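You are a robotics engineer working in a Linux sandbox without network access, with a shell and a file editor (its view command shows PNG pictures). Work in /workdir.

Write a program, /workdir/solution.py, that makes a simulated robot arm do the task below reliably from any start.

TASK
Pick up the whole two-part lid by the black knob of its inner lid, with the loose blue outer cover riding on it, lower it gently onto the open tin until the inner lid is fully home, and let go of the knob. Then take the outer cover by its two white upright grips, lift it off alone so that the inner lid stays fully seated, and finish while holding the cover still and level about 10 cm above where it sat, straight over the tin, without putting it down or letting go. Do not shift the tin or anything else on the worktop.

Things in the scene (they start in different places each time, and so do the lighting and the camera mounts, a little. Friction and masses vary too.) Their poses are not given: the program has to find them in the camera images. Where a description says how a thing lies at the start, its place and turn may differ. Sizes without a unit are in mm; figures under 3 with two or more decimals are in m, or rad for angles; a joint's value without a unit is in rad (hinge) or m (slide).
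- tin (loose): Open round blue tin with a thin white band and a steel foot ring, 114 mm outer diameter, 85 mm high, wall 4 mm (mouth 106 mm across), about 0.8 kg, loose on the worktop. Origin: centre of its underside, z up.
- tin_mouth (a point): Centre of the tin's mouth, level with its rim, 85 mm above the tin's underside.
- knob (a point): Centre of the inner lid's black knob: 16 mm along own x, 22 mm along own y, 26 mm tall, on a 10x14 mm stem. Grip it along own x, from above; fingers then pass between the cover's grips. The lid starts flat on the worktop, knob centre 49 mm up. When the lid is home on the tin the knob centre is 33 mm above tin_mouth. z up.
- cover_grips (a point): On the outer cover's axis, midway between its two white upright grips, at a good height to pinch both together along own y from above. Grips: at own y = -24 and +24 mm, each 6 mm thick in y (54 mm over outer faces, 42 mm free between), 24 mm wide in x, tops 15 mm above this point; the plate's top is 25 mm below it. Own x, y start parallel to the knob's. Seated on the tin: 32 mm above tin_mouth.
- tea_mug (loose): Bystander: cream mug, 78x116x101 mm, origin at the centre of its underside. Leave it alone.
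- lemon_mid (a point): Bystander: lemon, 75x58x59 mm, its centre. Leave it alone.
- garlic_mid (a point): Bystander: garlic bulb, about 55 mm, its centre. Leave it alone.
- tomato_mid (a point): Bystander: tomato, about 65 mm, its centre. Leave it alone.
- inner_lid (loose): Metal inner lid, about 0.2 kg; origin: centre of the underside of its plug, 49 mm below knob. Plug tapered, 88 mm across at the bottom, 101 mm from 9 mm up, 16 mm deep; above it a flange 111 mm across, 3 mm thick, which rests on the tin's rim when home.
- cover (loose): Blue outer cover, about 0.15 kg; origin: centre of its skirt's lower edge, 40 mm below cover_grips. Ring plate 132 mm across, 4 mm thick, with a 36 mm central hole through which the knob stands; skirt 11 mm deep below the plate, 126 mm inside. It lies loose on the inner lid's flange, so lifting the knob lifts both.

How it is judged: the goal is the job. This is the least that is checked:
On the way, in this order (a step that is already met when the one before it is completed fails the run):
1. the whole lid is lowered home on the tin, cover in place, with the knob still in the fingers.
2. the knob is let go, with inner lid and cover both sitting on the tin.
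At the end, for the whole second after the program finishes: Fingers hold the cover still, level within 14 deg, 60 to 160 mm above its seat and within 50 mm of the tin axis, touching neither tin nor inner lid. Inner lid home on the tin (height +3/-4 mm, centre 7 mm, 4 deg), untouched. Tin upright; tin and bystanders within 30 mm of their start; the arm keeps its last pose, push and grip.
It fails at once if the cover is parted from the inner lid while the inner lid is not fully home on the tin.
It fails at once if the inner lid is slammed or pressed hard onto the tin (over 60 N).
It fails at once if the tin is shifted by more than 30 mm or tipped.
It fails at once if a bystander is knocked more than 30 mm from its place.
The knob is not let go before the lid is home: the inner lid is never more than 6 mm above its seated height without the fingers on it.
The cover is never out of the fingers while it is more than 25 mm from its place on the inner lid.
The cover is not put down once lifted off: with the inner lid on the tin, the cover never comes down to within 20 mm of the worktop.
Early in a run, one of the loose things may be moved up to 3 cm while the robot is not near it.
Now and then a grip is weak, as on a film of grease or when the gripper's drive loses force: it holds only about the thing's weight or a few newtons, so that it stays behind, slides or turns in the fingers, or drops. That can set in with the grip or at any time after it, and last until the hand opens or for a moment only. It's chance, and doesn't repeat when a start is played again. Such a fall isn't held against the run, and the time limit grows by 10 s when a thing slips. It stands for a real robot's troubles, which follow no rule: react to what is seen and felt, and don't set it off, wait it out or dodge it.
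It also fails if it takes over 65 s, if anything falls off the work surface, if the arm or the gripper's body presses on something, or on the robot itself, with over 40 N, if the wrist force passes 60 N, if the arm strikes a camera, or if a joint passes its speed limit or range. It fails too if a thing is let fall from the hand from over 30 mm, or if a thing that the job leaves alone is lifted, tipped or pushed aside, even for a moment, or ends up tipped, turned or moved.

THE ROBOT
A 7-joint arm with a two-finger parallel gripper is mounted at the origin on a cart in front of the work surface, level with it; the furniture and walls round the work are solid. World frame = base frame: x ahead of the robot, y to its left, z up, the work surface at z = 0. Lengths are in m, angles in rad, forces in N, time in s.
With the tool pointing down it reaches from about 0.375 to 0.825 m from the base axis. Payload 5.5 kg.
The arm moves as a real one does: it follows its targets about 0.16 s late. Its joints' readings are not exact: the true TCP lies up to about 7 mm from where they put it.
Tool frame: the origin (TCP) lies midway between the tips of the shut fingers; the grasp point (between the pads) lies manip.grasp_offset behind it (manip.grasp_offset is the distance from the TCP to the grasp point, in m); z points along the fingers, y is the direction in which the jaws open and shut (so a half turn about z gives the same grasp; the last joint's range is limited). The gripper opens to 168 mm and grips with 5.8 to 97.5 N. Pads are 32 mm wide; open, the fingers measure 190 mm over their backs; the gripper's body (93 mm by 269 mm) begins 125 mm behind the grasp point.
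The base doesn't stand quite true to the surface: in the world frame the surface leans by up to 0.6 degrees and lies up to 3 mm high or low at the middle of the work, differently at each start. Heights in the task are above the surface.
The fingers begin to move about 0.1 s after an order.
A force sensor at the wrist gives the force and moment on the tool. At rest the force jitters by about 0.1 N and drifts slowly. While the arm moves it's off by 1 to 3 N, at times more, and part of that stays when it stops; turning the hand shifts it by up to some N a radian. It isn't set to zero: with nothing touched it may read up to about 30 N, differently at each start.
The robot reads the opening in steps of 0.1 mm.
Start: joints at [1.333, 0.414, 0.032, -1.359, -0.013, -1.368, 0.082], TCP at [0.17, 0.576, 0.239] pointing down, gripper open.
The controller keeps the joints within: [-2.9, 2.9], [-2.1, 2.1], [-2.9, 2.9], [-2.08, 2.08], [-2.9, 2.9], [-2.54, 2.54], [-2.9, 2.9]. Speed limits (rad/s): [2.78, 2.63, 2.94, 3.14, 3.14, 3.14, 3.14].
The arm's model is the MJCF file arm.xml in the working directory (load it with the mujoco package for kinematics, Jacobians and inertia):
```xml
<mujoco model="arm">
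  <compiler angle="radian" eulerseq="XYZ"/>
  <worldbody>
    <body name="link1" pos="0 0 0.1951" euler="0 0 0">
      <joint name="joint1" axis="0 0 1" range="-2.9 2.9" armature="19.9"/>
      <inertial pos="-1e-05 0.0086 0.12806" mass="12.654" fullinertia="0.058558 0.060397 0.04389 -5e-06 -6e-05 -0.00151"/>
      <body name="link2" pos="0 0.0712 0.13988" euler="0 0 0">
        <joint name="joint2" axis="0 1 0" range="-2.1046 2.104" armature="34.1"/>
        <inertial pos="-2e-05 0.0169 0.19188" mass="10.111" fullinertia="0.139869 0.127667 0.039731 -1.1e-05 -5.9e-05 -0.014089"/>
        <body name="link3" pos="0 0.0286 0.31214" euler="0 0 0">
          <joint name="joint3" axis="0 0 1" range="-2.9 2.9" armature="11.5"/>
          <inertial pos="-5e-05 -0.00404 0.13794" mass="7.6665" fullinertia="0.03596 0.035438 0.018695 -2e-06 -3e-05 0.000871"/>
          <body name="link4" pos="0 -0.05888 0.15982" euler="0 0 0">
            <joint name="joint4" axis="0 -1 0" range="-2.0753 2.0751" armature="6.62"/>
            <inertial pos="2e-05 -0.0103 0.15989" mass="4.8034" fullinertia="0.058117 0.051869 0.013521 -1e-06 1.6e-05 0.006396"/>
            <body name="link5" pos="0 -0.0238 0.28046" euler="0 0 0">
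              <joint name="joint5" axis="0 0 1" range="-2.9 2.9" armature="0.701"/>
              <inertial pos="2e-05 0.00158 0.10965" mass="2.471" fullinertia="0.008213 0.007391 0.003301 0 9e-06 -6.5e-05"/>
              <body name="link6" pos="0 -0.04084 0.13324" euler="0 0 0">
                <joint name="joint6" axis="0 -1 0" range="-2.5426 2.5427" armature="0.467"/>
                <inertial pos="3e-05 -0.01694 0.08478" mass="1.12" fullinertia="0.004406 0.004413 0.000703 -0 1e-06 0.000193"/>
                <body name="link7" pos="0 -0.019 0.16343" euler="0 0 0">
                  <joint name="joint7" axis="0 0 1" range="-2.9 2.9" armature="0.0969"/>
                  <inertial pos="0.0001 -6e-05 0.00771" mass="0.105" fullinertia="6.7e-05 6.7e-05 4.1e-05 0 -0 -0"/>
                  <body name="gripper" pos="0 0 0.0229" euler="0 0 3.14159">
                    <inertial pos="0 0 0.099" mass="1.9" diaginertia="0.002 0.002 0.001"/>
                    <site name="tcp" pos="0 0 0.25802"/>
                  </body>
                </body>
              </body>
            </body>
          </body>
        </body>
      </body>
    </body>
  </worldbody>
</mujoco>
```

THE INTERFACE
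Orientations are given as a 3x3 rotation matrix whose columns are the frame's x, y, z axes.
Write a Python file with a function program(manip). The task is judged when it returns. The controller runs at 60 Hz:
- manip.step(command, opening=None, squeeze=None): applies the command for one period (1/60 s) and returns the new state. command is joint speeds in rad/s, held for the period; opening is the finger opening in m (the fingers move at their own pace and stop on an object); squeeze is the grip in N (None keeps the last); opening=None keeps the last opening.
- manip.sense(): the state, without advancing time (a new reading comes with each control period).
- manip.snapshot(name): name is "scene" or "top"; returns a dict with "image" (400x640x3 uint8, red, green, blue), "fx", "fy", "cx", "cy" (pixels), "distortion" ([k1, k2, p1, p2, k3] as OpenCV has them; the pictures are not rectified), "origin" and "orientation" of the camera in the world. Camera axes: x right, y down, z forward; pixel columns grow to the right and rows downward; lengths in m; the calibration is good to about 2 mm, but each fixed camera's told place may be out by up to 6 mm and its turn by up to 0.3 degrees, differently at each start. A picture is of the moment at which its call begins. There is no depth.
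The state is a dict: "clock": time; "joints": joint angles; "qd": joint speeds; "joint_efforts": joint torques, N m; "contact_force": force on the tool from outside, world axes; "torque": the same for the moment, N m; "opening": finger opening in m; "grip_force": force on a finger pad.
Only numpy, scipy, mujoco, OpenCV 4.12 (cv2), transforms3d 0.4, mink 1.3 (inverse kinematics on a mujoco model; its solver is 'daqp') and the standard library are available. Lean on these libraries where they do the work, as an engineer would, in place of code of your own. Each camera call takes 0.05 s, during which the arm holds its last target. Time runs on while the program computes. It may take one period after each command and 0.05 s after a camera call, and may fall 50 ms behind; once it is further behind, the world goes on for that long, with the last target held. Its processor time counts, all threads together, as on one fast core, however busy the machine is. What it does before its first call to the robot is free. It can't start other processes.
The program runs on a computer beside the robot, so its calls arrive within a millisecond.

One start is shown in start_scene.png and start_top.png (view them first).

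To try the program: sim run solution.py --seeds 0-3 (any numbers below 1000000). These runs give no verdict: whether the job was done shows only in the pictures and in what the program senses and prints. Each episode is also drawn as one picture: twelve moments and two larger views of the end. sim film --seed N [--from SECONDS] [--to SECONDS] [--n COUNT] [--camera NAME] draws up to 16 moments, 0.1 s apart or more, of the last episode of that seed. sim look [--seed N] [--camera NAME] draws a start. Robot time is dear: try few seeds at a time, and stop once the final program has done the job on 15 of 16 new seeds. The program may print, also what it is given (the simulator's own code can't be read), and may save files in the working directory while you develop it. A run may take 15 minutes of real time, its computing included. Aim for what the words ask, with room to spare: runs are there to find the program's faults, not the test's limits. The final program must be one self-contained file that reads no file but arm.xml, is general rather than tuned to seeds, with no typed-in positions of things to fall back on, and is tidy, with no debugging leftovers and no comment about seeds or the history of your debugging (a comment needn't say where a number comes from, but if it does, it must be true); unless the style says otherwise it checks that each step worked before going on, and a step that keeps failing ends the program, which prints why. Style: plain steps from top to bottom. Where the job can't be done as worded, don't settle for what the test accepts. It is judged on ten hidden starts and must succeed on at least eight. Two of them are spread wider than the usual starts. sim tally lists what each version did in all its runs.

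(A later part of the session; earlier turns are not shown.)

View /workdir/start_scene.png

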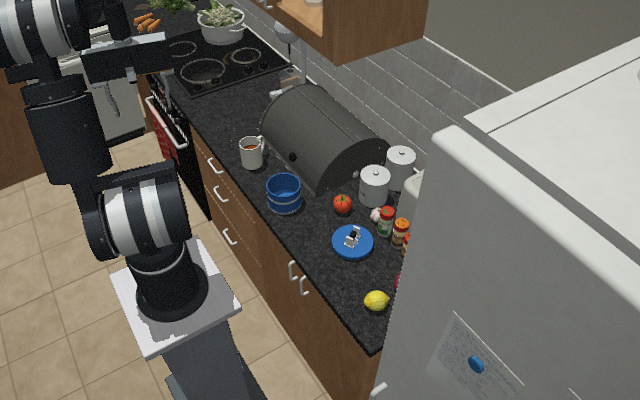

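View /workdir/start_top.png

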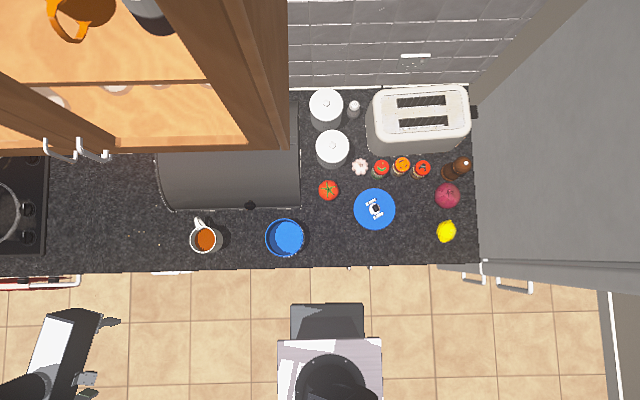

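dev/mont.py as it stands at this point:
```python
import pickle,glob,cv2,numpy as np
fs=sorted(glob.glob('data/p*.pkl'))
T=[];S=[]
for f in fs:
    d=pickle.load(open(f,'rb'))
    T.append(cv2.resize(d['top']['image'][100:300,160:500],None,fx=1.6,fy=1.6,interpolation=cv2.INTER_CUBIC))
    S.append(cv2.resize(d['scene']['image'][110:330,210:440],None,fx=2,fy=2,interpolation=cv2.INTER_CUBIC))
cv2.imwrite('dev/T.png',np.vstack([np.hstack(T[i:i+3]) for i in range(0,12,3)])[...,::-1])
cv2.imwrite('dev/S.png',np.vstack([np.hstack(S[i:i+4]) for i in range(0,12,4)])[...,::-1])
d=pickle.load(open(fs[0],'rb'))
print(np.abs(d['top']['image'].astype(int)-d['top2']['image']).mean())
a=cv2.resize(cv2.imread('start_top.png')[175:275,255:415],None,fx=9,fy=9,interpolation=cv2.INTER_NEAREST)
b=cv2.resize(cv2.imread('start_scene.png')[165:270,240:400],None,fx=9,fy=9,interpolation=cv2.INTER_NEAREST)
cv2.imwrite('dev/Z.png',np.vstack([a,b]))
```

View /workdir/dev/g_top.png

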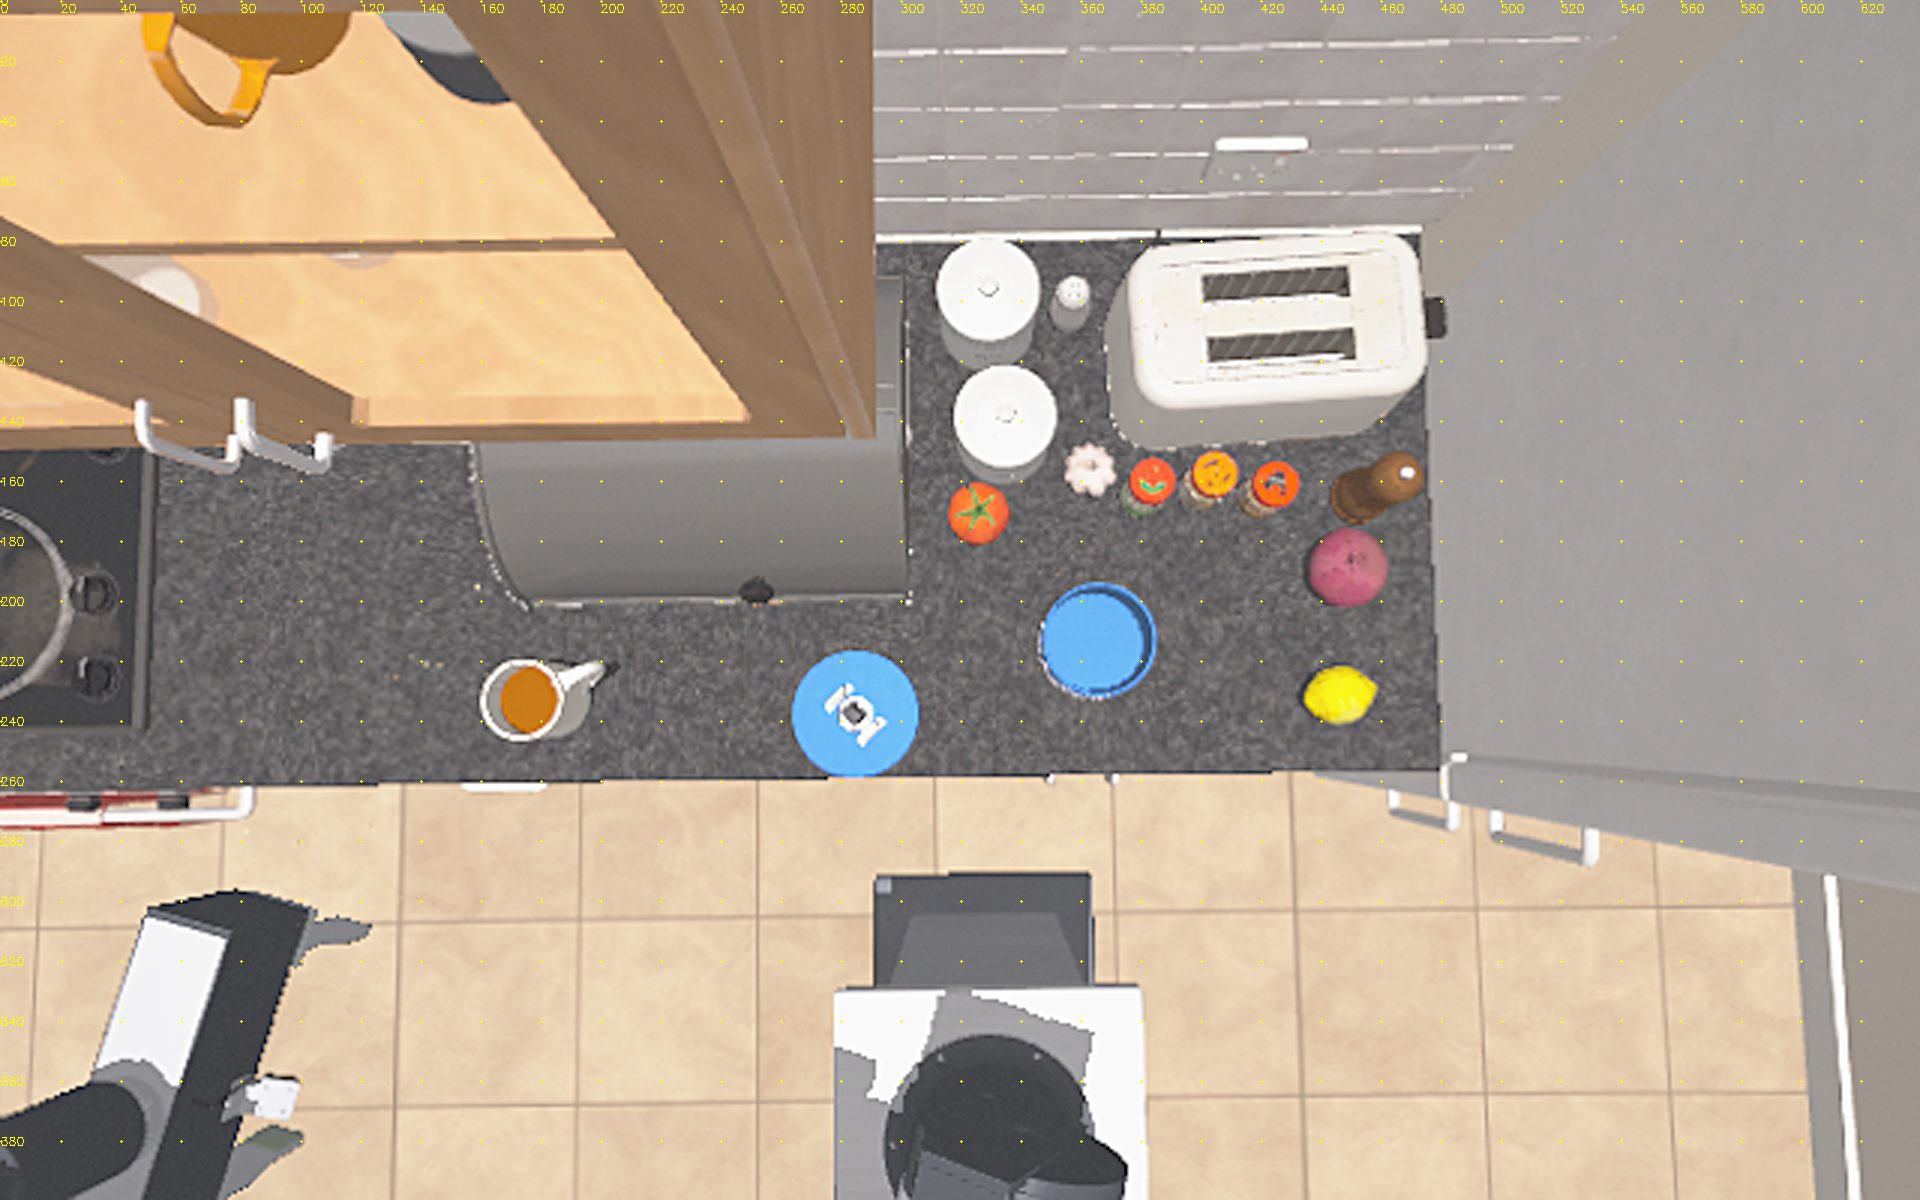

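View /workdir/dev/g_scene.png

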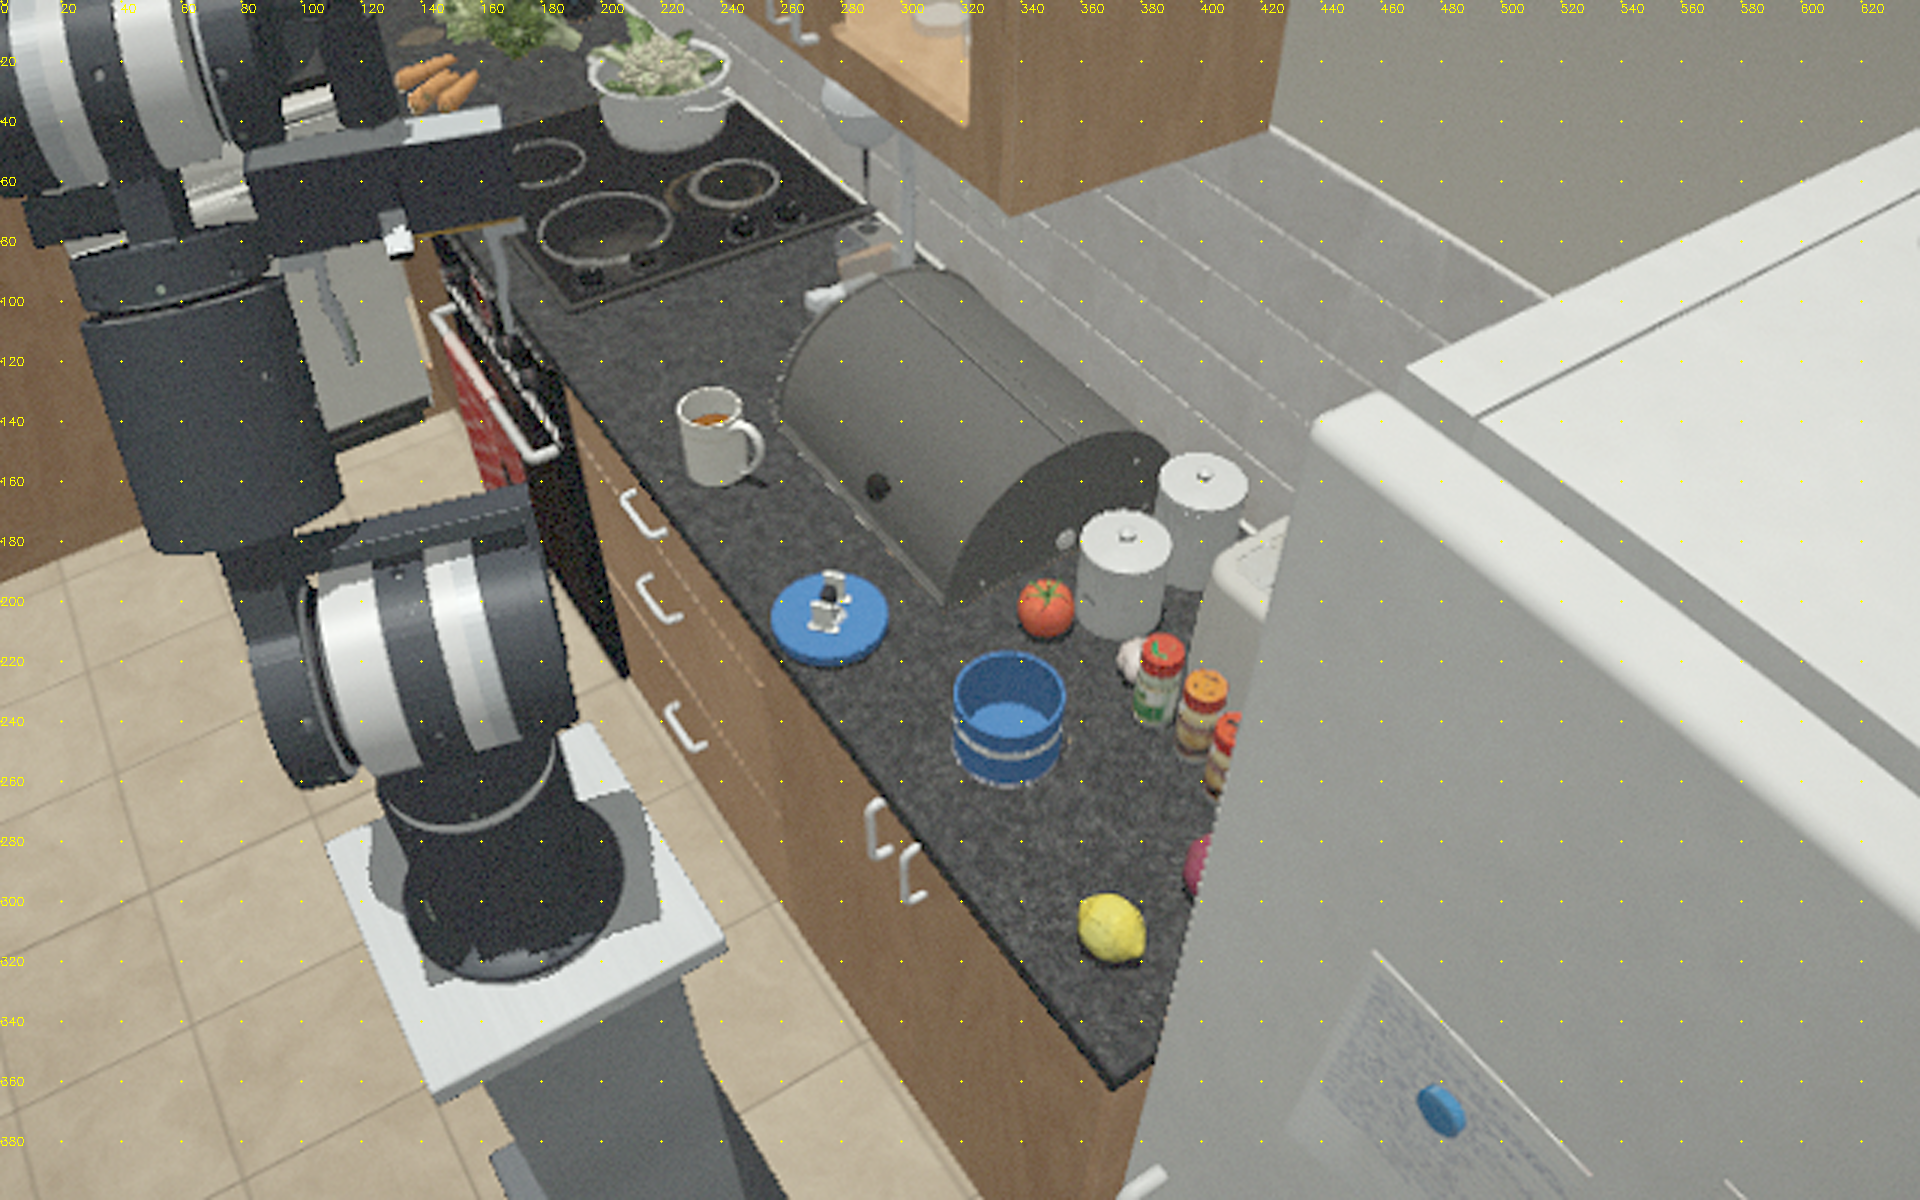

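```bash
cd /workdir; cat > dev/tri.py <<'E'
import pickle,cv2,numpy as np,mujoco
d=pickle.load(open('data/p00.pkl','rb'))
def ray(c,uv):
    K=np.array([[c['fx'],0,c['cx']],[0,c['fy'],c['cy']],[0,0,1]])
    p=cv2.undistortPoints(np.array([[uv]],float)/3-1/3,K,np.array(c['distortion']))[0,0]
    r=np.array(c['orientation'])@[*p,1];return np.array(c['origin']),r/np.linalg.norm(r)
def tri(a,b):
    A=0;B=0
    for c,uv in((d['top'],a),(d['scene'],b)):
        o,r=ray(c,uv);P=np.eye(3)-np.outer(r,r);A=A+P;B=B+P@o
    return np.linalg.solve(A,B).round(3)
def pl(n,uv,ax,v):
    o,r=ray(d[n],uv);return (o+r*(v-o[ax])/r[ax]).round(3)
print('cupboard corner',tri((875,437),(1008,215)))
print('bin corner',tri((908,600),(945,603)),'knob',tri((757,590),(878,487)))
y=tri((908,600),(945,603))[1]
for uv in[(950,570),(975,525),(1010,480),(1060,447),(1120,432),(1160,440)]:print(' bin',pl('scene',uv,1,y))
print('canister',tri((1005,413),(1127,535)),'spice',tri((1153,480),(1162,650)),'lid',tri((853,712),(830,592)))
print('counter corner',pl('top',(1440,770),2,0),pl('top',(1425,235),2,0))
print('mill',pl('top',(1355,497),2,0),[pl('top',(1407,472),2,z) for z in(.15,.2)])
print('toaster',tri((1150,395),(1215,570)))
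m=mujoco.MjModel.from_xml_path('arm.xml');D=mujoco.MjData(m);D.qpos[:]=d['s']['joints'];mujoco.mj_kinematics(m,D);print(D.site_xpos,D.site_xmat.reshape(3,3).round(3),D.xpos.round(3))
E
python dev/tri.py
```

```text
cupboard corner [0.619 0.072 0.499]
bin corner [0.553 0.072 0.021] knob [0.558 0.22  0.084]
 bin [0.559 0.072 0.071]
 bin [0.59  0.072 0.123]
 bin [0.635 0.072 0.168]
 bin [0.701 0.072 0.185]
 bin [0.787 0.072 0.169]
 bin [0.852 0.072 0.129]
canister [ 0.726 -0.029  0.12 ] spice [ 0.659 -0.174  0.107] lid [0.436 0.127 0.056]
counter corner [ 0.37  -0.481  0.   ] [ 0.945 -0.491  0.   ]
mill [ 0.659 -0.404  0.   ] [array([ 0.657, -0.411,  0.15 ]), array([ 0.648, -0.394,  0.2  ])]
toaster [ 0.727 -0.163  0.177]
[[0.16959746 0.57526937 0.2380013 ]] [[ 0.283  0.959 -0.   ]
 [ 0.959 -0.283 -0.001]
 [-0.001 -0.    -1.   ]] [[ 0.     0.     0.   ]
 [ 0.     0.     0.195]
 [-0.069  0.017  0.335]
 [-0.067  0.146  0.621]
 [ 0.005  0.196  0.766]
 [ 0.085  0.46   0.709]
 [ 0.151  0.58   0.682]
 [ 0.17   0.576  0.519]
 [ 0.17   0.575  0.496]]
```

```bash
cd /workdir; cat > dev/core.py <<'E'
import cv2
import mink
import mujoco
import numpy as np
from scipy.ndimage import gaussian_filter1d, map_coordinates
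from scipy.optimize import least_squares
cv2.setNumThreads(1)
DT=1/60
UP=np.array([0.,0,1])
class Picture:
    def __init__(self, shot):
        self.shot=shot
        self.origin=np.array(shot['origin'],float); self.axes=np.array(shot['orientation'],float)
        self.K=np.array([[shot['fx'],0,shot['cx']],[0,shot['fy'],shot['cy']],[0,0,1]])
        self.dist=np.array(shot['distortion'],float)
        r,g,b=cv2.split(shot['image'].astype(np.float32))
        self.blue=b-r
        self.ratio=(b-r)/(b+r+20)
        self.mask=(self.ratio>0.2)&(b>g)
    def project(self,p):
        q=(np.reshape(p,(-1,3))-self.origin)@self.axes
        x=q[:,:2]/q[:,2:]
        x=x*(1+self.dist[0]*(x**2).sum(1,keepdims=True))
        return x*[self.K[0,0],self.K[1,1]]+self.K[:2,2]
    def at_height(self,uv,z):
        x,y=cv2.undistortPoints(np.array([[uv]],float),self.K,self.dist)[0,0]
        ray=self.axes@[x,y,1]
        return self.origin+ray*(z-self.origin[2])/ray[2]
A=np.linspace(0,2*np.pi,90,endpoint=False)
RING=np.c_[np.cos(A),np.sin(A),0*A]
def fit_circle(pic,c,R):
    c=np.array(c,float);grow=0
    for reach in (4,2.5,1.5):
        px=pic.project(c+R*RING)
        t=np.roll(px,-1,0)-np.roll(px,1,0);n=np.c_[t[:,1],-t[:,0]];n/=np.linalg.norm(n,axis=1,keepdims=True)
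        n*=np.sign(((px-px.mean(0))*n).sum(1))[:,None]
        s=np.arange(-6,6.01,.1)
        P=px[:,None]+s[None,:,None]*n[:,None]
        prof=map_coordinates(pic.blue,[P[...,1],P[...,0]],order=1)
        fall=-gaussian_filter1d(prof,5,axis=1,order=1)*10
        fall[:,np.abs(s-grow)>reach]=0
        k=fall.argmax(1);w=fall.max(1);ok=w>0.3*np.percentile(w,80)
        e=px+s[k,None]*n
        def res(v): return (((e-pic.project(np.r_[v[:2],c[2]]+R*RING))*n).sum(1)-v[2])[ok]
        f=least_squares(res,[c[0],c[1],grow],loss='cauchy',f_scale=.3,x_scale=[.003,.003,1])
        c[:2]=f.x[:2];grow=f.x[2]
    return c,grow,(np.abs(f.fun)<.6).sum()/len(A),np.median(np.abs(f.fun))
def survey(top):
    n,lab,st,cen=cv2.connectedComponentsWithStats(top.mask.astype(np.uint8))
    out={}
    for i in range(1,n):
        if st[i,4]<500: continue
        x,y=np.round(cen[i]).astype(int)
        out['tin' if top.mask[y-4:y+5,x-4:x+5].mean()>.7 else 'lid']=cen[i]
    return out
def down(h):
    c,s=np.cos(h),np.sin(h)
    return np.array([[-s,c,0],[c,s,0],[0,0,-1.]])
class Arm:
    def __init__(self,manip):
        self.m=manip;self.model=mujoco.MjModel.from_xml_path('arm.xml')
        self.s=manip.sense()
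        self.cfg=mink.Configuration(self.model,self.s['joints'].copy());self.meas=mink.Configuration(self.model)
        self.task=mink.FrameTask('tcp','site',1.,.5,lm_damping=1e-3)
        self.post=mink.PostureTask(self.model,[0,0,2e-3,0,0,0,0],gain=.05);self.post.set_target(np.zeros(7))
        self.lim=[mink.ConfigurationLimit(self.model),mink.VelocityLimit(self.model,{f'joint{i}':2.2 for i in range(1,8)})]
        T=self.cfg.get_transform_frame_to_world('tcp','site');self.p=T.translation().copy();R=T.rotation().as_matrix();self.h=np.arctan2(R[1,1],R[0,1])
        self.log=[]
    def tcp(self):
        self.meas.update(self.s['joints']);return self.meas.get_transform_frame_to_world('tcp','site').translation().copy()
    def tick(self,p,h,**k):
        self.p=np.array(p,float);self.h=h
        self.task.set_target(mink.SE3.from_rotation_and_translation(mink.SO3.from_matrix(down(h)),self.p))
        v=mink.solve_ik(self.cfg,[self.task,self.post],DT,'daqp',damping=1e-7,limits=self.lim)
        self.cfg.integrate_inplace(v,DT);self.s=self.m.step(v,**k)
        s=self.s;self.log.append(np.r_[s['clock'],self.p,self.tcp(),s['contact_force'],s['torque'],s['opening'],s['grip_force'],s['joints'],self.cfg.q])
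    def hold(self,t,**k):
        for _ in range(max(1,round(t/DT))): self.tick(self.p,self.h,**k)
    def move(self,p,h,T,arc=False,**k):
        p0,h0=self.p,self.h;p=np.array(p,float);n=round(T/DT)
        for i in range(1,n+1):
            u=i/n;u=u**3*(10-15*u+6*u*u);q=p0+(p-p0)*u
            if arc:
                a,b=np.log(complex(*p0[:2])),np.log(complex(*p[:2]));z=np.exp(a+(b-a)*u);q[:2]=z.real,z.imag
            self.tick(q,h0+(h-h0)*u,**k)
E
cat > dev/t1.py <<'E'
exec(open('dev/core.py').read())
import pickle,glob,time
for f in sorted(glob.glob('data/p*.pkl')):
    d=pickle.load(open(f,'rb'));t0=time.time();top,sc=Picture(d['top']),Picture(d['scene'])
    o=survey(top);L=[]
    for n,R,z in(('lid',.066,.023),('tin',.057,.085)):
        a=fit_circle(top,top.at_height(o[n],z),R)
        b=fit_circle(sc,a[0],R);b=fit_circle(sc,b[0],R)
        print(f[-7:-4],n,(a[0]*1000).round(1),np.round(a[1:],2),((b[0]-a[0])*1000).round(1),np.round(b[1:],2))
print(time.time()-t0)
E
python dev/t1.py
```

```text
p00 lid [435.6 127.6  23. ] [0.01 1.   0.1 ] [-2.9 -1.3  0. ] [0.12 0.87 0.15]
p00 tin [ 505.9 -121.    85. ] [0.07 0.99 0.08] [-2.9  0.8  0. ] [0.16 1.   0.13]
p01 lid [ 522.3 -147.3   23. ] [0.04 1.   0.06] [-3.4  3.1  0. ] [0.2  0.98 0.12]
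p01 tin [469.5 200.6  85. ] [0.16 1.   0.06] [-1.8  7.8  0. ] [0.39 0.99 0.11]
p02 lid [446.5 180.6  23. ] [-0.    1.    0.09] [-6.9  6.7  0. ] [0.17 0.94 0.09]
p02 tin [ 503.1 -223.8   85. ] [0.13 1.   0.08] [-8.2  3.9  0. ] [0.21 0.99 0.1 ]
p03 lid [462.1 214.2  23. ] [-0.04  1.    0.06] [ 6.1 -5.6  0. ] [0.32 0.7  0.19]
p03 tin [526.  -57.7  85. ] [-0.    0.99  0.1 ] [ 6.7 -5.5  0. ] [0.19 0.93 0.11]
p04 lid [ 482.1 -242.4   23. ] [0.15 1.   0.06] [2.6 0.5 0. ] [0.11 0.99 0.11]
p04 tin [458.4  95.1  85. ] [0.1 1.  0.1] [-0.3  2.2  0. ] [0.26 0.99 0.14]
p05 lid [ 537.4 -236.2   23. ] [0.04 1.   0.06] [ 0.6 -4.   0. ] [0.09 0.97 0.12]
p05 tin [441.2 159.3  85. ] [0.11 1.   0.1 ] [-1.3 -1.3  0. ] [0.3 1.  0.1]
p06 lid [448.3 183.   23. ] [0.05 1.   0.06] [-3.5  2.   0. ] [0.24 0.98 0.13]
p06 tin [ 544.8 -137.2   85. ] [0.08 1.   0.12] [-5.6  0.1  0. ] [0.22 1.   0.12]
p07 lid [491.9 161.6  23. ] [0.   1.   0.09] [3.2 9.4 0. ] [0.2  0.89 0.13]
p07 tin [543.1 -88.9  85. ] [0.12 1.   0.08] [3.3 9.  0. ] [0.26 0.99 0.13]
p08 lid [ 503.6 -238.    23. ] [-0.   1.   0.1] [4.6 2.1 0. ] [0.44 0.71 0.26]
p08 tin [459.8 136.2  85. ] [0.1 1.  0.1] [-0.3 -2.1  0. ] [2.5  0.53 0.5 ]
p09 lid [ 507.5 -124.5   23. ] [0.01 1.   0.1 ] [ 7.8 -0.2  0. ] [0.05 0.96 0.14]
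p09 tin [455.2 252.3  85. ] [0.11 1.   0.1 ] [ 6.4 -1.4  0. ] [0.2  0.99 0.1 ]
p10 lid [492.4  40.8  23. ] [0.03 1.   0.07] [-7.7  5.6  0. ] [0.18 0.98 0.12]
p10 tin [ 460.5 -276.6   85. ] [0.17 1.   0.07] [-6.7  4.9  0. ] [0.23 1.   0.08]
p11 lid [ 494.3 -212.7   23. ] [0.01 1.   0.09] [-1.8 -4.6  0. ] [-0.01  0.82  0.15]
p11 tin [460.8 165.9  85. ] [0.01 1.   0.1 ] [-4.  -6.6  0. ] [0.1  0.82 0.1 ]
0.04997849464416504
```

```bash
cd /workdir; cat > dev/probe2.py <<'E'
exec(open('dev/core.py').read())
import pickle,os
def program(manip):
    arm=Arm(manip);D={'shots':[]}
    def snap(tag):
        for n in('scene','top'): D['shots'].append((tag,n,manip.snapshot(n),arm.tcp(),arm.h,arm.s['opening']))
    snap('start');top=Picture(D['shots'][1][2]);sc=Picture(D['shots'][0][2]);o=survey(top)
    lid=fit_circle(top,top.at_height(o['lid'],.023),.066)[0]
    v=lid-sc.origin;az=np.arctan2(v[1],v[0]);h=az-np.pi/2
    arm.move([*lid[:2],.22],h,3,arc=True,opening=0.0,squeeze=20);arm.hold(.4);snap('high')
    arm.move([*lid[:2],.085],h,1.2);arm.hold(.5);snap('shut')
    f0=arm.s['contact_force'].copy()
    while arm.s['contact_force'][2]-f0[2]<3 and arm.p[2]>.045: arm.tick(arm.p-UP*.012*DT,h)
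    print('touch',arm.p,arm.tcp(),arm.s['contact_force']-f0);z=arm.tcp()[2]
    arm.hold(.4);print(arm.tcp(),arm.s['contact_force']-f0)
    arm.move([*lid[:2],z+.01],h,.5);arm.hold(.8,opening=.08);snap('open')
    back=-np.array([np.cos(az),np.sin(az),0])
    arm.move(arm.p+back*.045,h,.7);arm.hold(.4);snap('back')
    arm.move(arm.p-back*.045,h,.7);arm.move(arm.p-UP*.03,h,.7,opening=.09);arm.hold(.4);snap('low')
    arm.move(arm.p+UP*.03,h,.7)
    arm.move(arm.p+back*.045,h-np.pi/4,.7);arm.hold(.4);snap('back45')
    arm.move(arm.p,h-np.pi/2,.7);arm.hold(.4);snap('back90')
    D['log']=np.array(arm.log);pickle.dump(D,open('data/q.pkl','wb'))
E
sim run dev/probe2.py --seeds 0; ls pics
cat > dev/v2.py <<'E'
exec(open('dev/core.py').read())
import pickle
D=pickle.load(open('data/q.pkl','rb'));T=[]
for tag,n,s,p,h,o in D['shots'][4:]:
    if n!='scene':continue
    P=Picture(s);u,v=P.project(p)[0];U,V=int(u),int(v)
    im=cv2.resize(s['image'][V-55:V+25,U-35:U+35],None,fx=9,fy=9,interpolation=cv2.INTER_NEAREST)[...,::-1].copy()
    for sg in(-1,1):
        a=P.project(p+sg*o/2*down(h)[:,1])[0];cv2.circle(im,(int((a[0]-U+35.5)*9),int((a[1]-V+55.5)*9)),2,(0,0,255),-1)
    cv2.putText(im,tag,(5,20),0,.7,(0,255,255));T.append(im)
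cv2.imwrite('dev/v.png',np.vstack([np.hstack(T[:3]),np.hstack(T[3:6])]))
L=D['log'];np.set_printoptions(suppress=True,linewidth=200,precision=2)
for r in L[::12]:print(np.r_[r[0],r[1:4]*1000,(r[4:7]-r[1:4])*1000,r[7:13],r[13]*1000,r[14]])
print(L[300,15:])
E
python dev/v2.py
```

View /workdir/dev/v.png

```text
seed 0: ran (16.47 s)
  peaks (forces smoothed over 0.04 s; joint_speed as a share of its limit): {'wrist_N': 46.11, 'joint_speed': 0.58}
  printed:
    touch [ 0.52229541 -0.14727804  0.0638    ] [ 0.52276684 -0.14750213  0.06622172] [-2.4724237   2.46237284 23.25017907]
    [ 0.52279322 -0.14749893  0.06612611] [-8.62702366  5.44950654 45.16911149]
seed 0 drawn, picture: /workdir/pics/film_13_0.png
1 run
film_13_0.png
[  0.12 169.59 575.27 238.    -0.     0.01  -0.     8.53  16.48 -27.6    0.43  -0.52  -0.18 167.64   0.  ]
[  0.32 172.56 574.17 237.94  -2.25   0.57   0.19   8.14  16.52 -27.52   0.43  -0.5   -0.17 150.88   0.  ]
[  0.52 188.39 568.03 237.61 -13.78   4.01   1.02   7.7   16.72 -28.02   0.45  -0.44  -0.18 107.82   0.  ]
[  0.72 223.16 552.66 236.88 -29.58  13.9    1.99   6.64  16.67 -27.86   0.47  -0.39  -0.17  64.01   0.  ]
[  0.92 276.95 523.33 235.69 -41.74  25.46   0.86   7.55  16.76 -28.88   0.48  -0.44  -0.18  20.19   0.  ]
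[  1.12 344.2  475.25 234.07 -52.01  40.31   0.14   7.37  18.11 -27.64   0.53  -0.44  -0.17   0.51   0.  ]
[  1.32 415.   405.81 232.11 -54.01  57.3    0.64   7.57  17.52 -28.23   0.52  -0.52  -0.18   0.51   0.  ]
[  1.52 477.89 316.98 229.94 -46.9   72.22   0.85  10.39  18.41 -27.94   0.49  -0.58  -0.18   0.51   0.  ]
[  1.72 523.53 216.07 227.69 -32.65  80.94   0.96  11.13  18.26 -27.87   0.44  -0.64  -0.18   0.51   0.  ]
[  1.92 547.9  114.   225.54 -15.73  80.76   0.95  12.1   15.99 -27.2    0.35  -0.66  -0.18   0.51   0.  ]
[  2.12 553.29  21.93 223.63  -1.1   71.84   0.82  10.47  15.03 -26.72   0.28  -0.64  -0.18   0.51   0.  ]
[  2.32 546.51 -51.89 222.08   7.79  56.56   0.6   10.57  16.06 -26.22   0.22  -0.61  -0.18   0.51   0.  ]
[   2.52  535.66 -103.61  220.97   10.15   38.3     0.34   10.23   14.28  -27.94    0.2    -0.56   -0.17    0.51    0.  ]
[   2.72  526.93 -133.56  220.31    7.67   20.46    0.04   11.     15.66  -28.48    0.2    -0.54   -0.18    0.51    0.  ]
[   2.92  522.88 -145.62  220.04    3.15    6.57   -0.12   11.15   14.58  -27.91    0.2    -0.51   -0.17    0.51    0.  ]
[   3.12  522.3  -147.28  220.      1.07    1.71    0.42   11.21   15.29  -27.9     0.27   -0.54   -0.18    0.51    0.  ]
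[   3.32  522.3  -147.28  220.      0.76    1.32    0.46   11.1    15.4   -27.72    0.3    -0.55   -0.18    0.51    0.  ]
[   3.62  522.3  -147.28  220.      0.42    0.28    0.47   10.76   15.6   -27.84    0.3    -0.54   -0.17    0.51    0.  ]
[   3.82  522.3  -147.28  214.05    0.58   -0.09    5.97   11.2    15.57  -27.37    0.3    -0.54   -0.17    0.51    0.  ]
[   4.02  522.3  -147.28  188.83    1.6    -0.37   22.95   10.64   16.16  -25.91    0.31   -0.53   -0.17    0.51    0.  ]
[   4.22  522.3  -147.28  148.99    1.06   -0.28   32.5    11.25   14.83  -26.61    0.3    -0.54   -0.18    0.51    0.  ]
[   4.42  522.3  -147.28  110.61    0.47   -0.16   30.85   10.21   15.9   -27.64    0.3    -0.55   -0.17    0.51    0.  ]
[   4.62  522.3  -147.28   88.78   -0.52    0.04   17.49   10.83   15.25  -28.61    0.3    -0.54   -0.18    0.51    0.  ]
[   4.82  522.3  -147.28   85.     -0.31   -0.01    3.8    10.94   15.46  -28.68    0.3    -0.55   -0.18    0.51    0.  ]
[   5.02  522.3  -147.28   85.      0.9    -0.24    1.52   10.87   15.45  -27.75    0.3    -0.55   -0.17    0.51    0.  ]
[   5.22  522.3  -147.28   85.      0.88   -0.25    1.25   10.89   15.28  -27.45    0.29   -0.54   -0.17    0.51    0.  ]
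[   5.52  522.3  -147.28   83.6     0.52   -0.09    1.8    10.66   15.32  -27.35    0.29   -0.54   -0.17    0.51    0.  ]
[   5.72  522.3  -147.28   81.2     0.52   -0.1     2.32   11.09   15.3   -27.59    0.3    -0.55   -0.18    0.51    0.  ]
[   5.92  522.3  -147.28   78.8     0.42   -0.07    2.22   11.18   15.42  -27.5     0.3    -0.55   -0.17    0.51    0.  ]
[   6.12  522.3  -147.28   76.4     0.46   -0.08    2.29   10.88   15.74  -27.8     0.3    -0.55   -0.17    0.51    0.  ]
[   6.32  522.3  -147.28   74.      0.47   -0.09    2.31   10.83   15.44  -27.56    0.31   -0.54   -0.17    0.51    0.  ]
[   6.52  522.3  -147.28   71.6     0.47   -0.09    2.3    10.69   15.35  -27.64    0.31   -0.54   -0.18    0.51    0.  ]
[   6.72  522.3  -147.28   69.2     0.48   -0.09    2.3    10.99   15.54  -27.44    0.31   -0.55   -0.18    0.51    0.  ]
[   6.92  522.3  -147.28   66.8     0.48   -0.21    2.33   10.58   15.68  -27.43    0.31   -0.55   -0.17    0.51    0.  ]
[   7.12  522.3  -147.28   64.4     0.46   -0.2     2.31   10.76   15.75  -27.46    0.31   -0.54   -0.18    0.51    0.  ]
[   7.32  522.3  -147.28   63.8     0.49   -0.24    2.34    3.95   20.52   16.27    1.84    1.38   -0.17    0.51   21.89]
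[   7.52  522.3  -147.28   63.8     0.51   -0.23    2.34    2.49   20.95   17.29    1.97    1.81   -0.17    0.51   22.41]
[   7.72  522.3  -147.28   65.83    0.51   -0.24    0.31    2.48   21.07   17.44    1.98    1.84   -0.16    0.51   22.45]
[   7.92  522.3  -147.28   74.2     0.46   -0.22   -7.89   11.86   16.09  -21.52    0.39   -0.8    -0.18    0.51    3.14]
[   8.12  522.3  -147.28   76.22   -1.45    0.17   -4.93   10.62   15.72  -27.41    0.31   -0.55   -0.17    0.51    0.  ]
[   8.32  522.3  -147.28   76.22    0.33   -0.19   -0.47   10.81   15.52  -27.21    0.31   -0.55   -0.17   24.13    0.  ]
[   8.52  522.3  -147.28   76.22    0.27   -0.17   -0.01   10.73   15.51  -27.55    0.3    -0.55   -0.17   67.56    0.  ]
[   8.72  522.3  -147.28   76.22    0.39   -0.21    0.28   10.85   15.41  -27.5     0.3    -0.54   -0.17   79.76    0.  ]
[   9.02  522.2  -147.39   76.22    0.55   -0.09    0.43   10.87   15.52  -27.53    0.3    -0.55   -0.17   80.01    0.  ]
[   9.22  515.29 -155.87   76.22    7.58    7.81    1.02   10.94   16.02  -28.08    0.4    -0.57   -0.18   80.01    0.  ]
[   9.42  500.88 -173.57   76.22   11.42   14.28    1.23   10.98   15.73  -27.31    0.33   -0.55   -0.17   80.01    0.  ]
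[   9.62  493.97 -182.05   76.22    5.01    5.6     1.01   11.18   14.77  -27.34    0.22   -0.49   -0.18   80.01    0.  ]
[   9.82  493.88 -182.17   76.22    0.93   -0.01    0.81   10.95   15.23  -27.67    0.27   -0.54   -0.18   80.01    0.  ]
[  10.02  493.88 -182.17   76.22    0.73    0.04    0.54   10.78   15.4   -27.46    0.3    -0.54   -0.18   80.01    0.  ]
[  10.32  495.85 -179.74   76.22   -1.54   -2.66    0.47   10.95   15.26  -27.55    0.29   -0.54   -0.18   80.01    0.  ]
[  10.52  508.09 -164.72   76.22  -10.96  -14.04    0.94    9.66   14.49  -27.7     0.22   -0.4    -0.17   80.01    0.  ]
[  10.72  520.32 -149.7    76.22   -7.44  -12.41    1.5    11.3    15.35  -26.43    0.33   -0.57   -0.17   80.01    0.  ]
[  10.92  522.3  -147.28   76.12   -0.95   -1.83    0.1    11.76   16.08  -27.9     0.38   -0.61   -0.17   80.01    0.  ]
[  11.12  522.3  -147.28   68.83   -0.2    -0.55    6.96   10.71   15.18  -27.56    0.29   -0.56   -0.18   89.28    0.  ]
[  11.32  522.3  -147.28   53.61    2.13   -1.02   13.66   10.99   14.98  -27.09    0.29   -0.59   -0.17   90.04    0.  ]
[  11.52  522.3  -147.28   46.32   -0.45   -0.5     5.29   10.75   15.43  -28.61    0.31   -0.54   -0.17   90.04    0.  ]
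[  11.72  522.3  -147.28   46.22   -0.02   -0.58    0.7    10.95   15.41  -27.47    0.3    -0.55   -0.18   90.04    0.  ]
[  11.92  522.3  -147.28   46.22    0.4    -0.68    0.55   11.19   15.47  -27.57    0.31   -0.55   -0.17   90.04    0.  ]
[  12.22  522.3  -147.28   48.31    0.4    -0.28   -1.65   10.99   15.63  -27.67    0.3    -0.55   -0.17   90.04    0.  ]
[  12.42  522.3  -147.28   61.22   -1.6     0.18  -12.99    9.96   16.15  -28.97    0.31   -0.5    -0.18   90.04    0.  ]
[  12.62  522.3  -147.28   74.14   -0.14   -0.11  -10.1    10.8    15.74  -26.85    0.3    -0.56   -0.18   90.04    0.  ]
[  12.82  522.2  -147.39   76.22    1.33   -0.28   -0.63   11.01   15.5   -27.19    0.31   -0.55   -0.18   90.04    0.  ]
[  13.02  515.29 -155.87   76.22    7.43    8.32    0.33   11.69   15.47  -28.19    0.36   -0.55   -0.14   90.04    0.  ]
[  13.22  500.88 -173.57   76.22   14.65   18.97    1.14   12.74   14.77  -27.13    0.3    -0.58   -0.15   90.04    0.  ]
[  13.42  493.97 -182.05   76.22    7.53   10.63    1.38   13.57   12.07  -27.4     0.06   -0.43   -0.16   90.04    0.  ]
[  13.62  493.88 -182.17   76.22    1.97    3.07    1.71   13.49   11.31  -27.97    0.08   -0.43   -0.12   90.04    0.  ]
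[  13.82  493.88 -182.17   76.22    1.01    1.74    0.78   14.     11.04  -27.7     0.1    -0.45   -0.12   90.04    0.  ]
[  14.12  493.88 -182.17   76.22    0.47    0.14    0.53   14.     11.06  -27.46    0.11   -0.45   -0.1    90.04    0.  ]
[  14.32  493.88 -182.17   76.22    0.43    0.03    0.5    13.87   10.27  -27.26    0.08   -0.42   -0.08   90.04    0.  ]
[  14.52  493.88 -182.17   76.22   -0.12   -0.78    0.67   14.03    8.11  -27.13    0.01   -0.32   -0.08   90.04    0.  ]
[  14.72  493.88 -182.17   76.22   -0.49   -1.16    0.77   13.08    5.88  -27.55    0.04   -0.27   -0.05   90.04    0.  ]
[  14.92  493.88 -182.17   76.22   -0.44   -1.06    0.76   13.01    5.44  -27.78    0.02   -0.24   -0.03   90.04    0.  ]
[-0.2   0.43 -0.   -1.73 -0.   -0.97 -1.08 -0.2   0.44 -0.   -1.73  0.   -0.97 -1.08]
```

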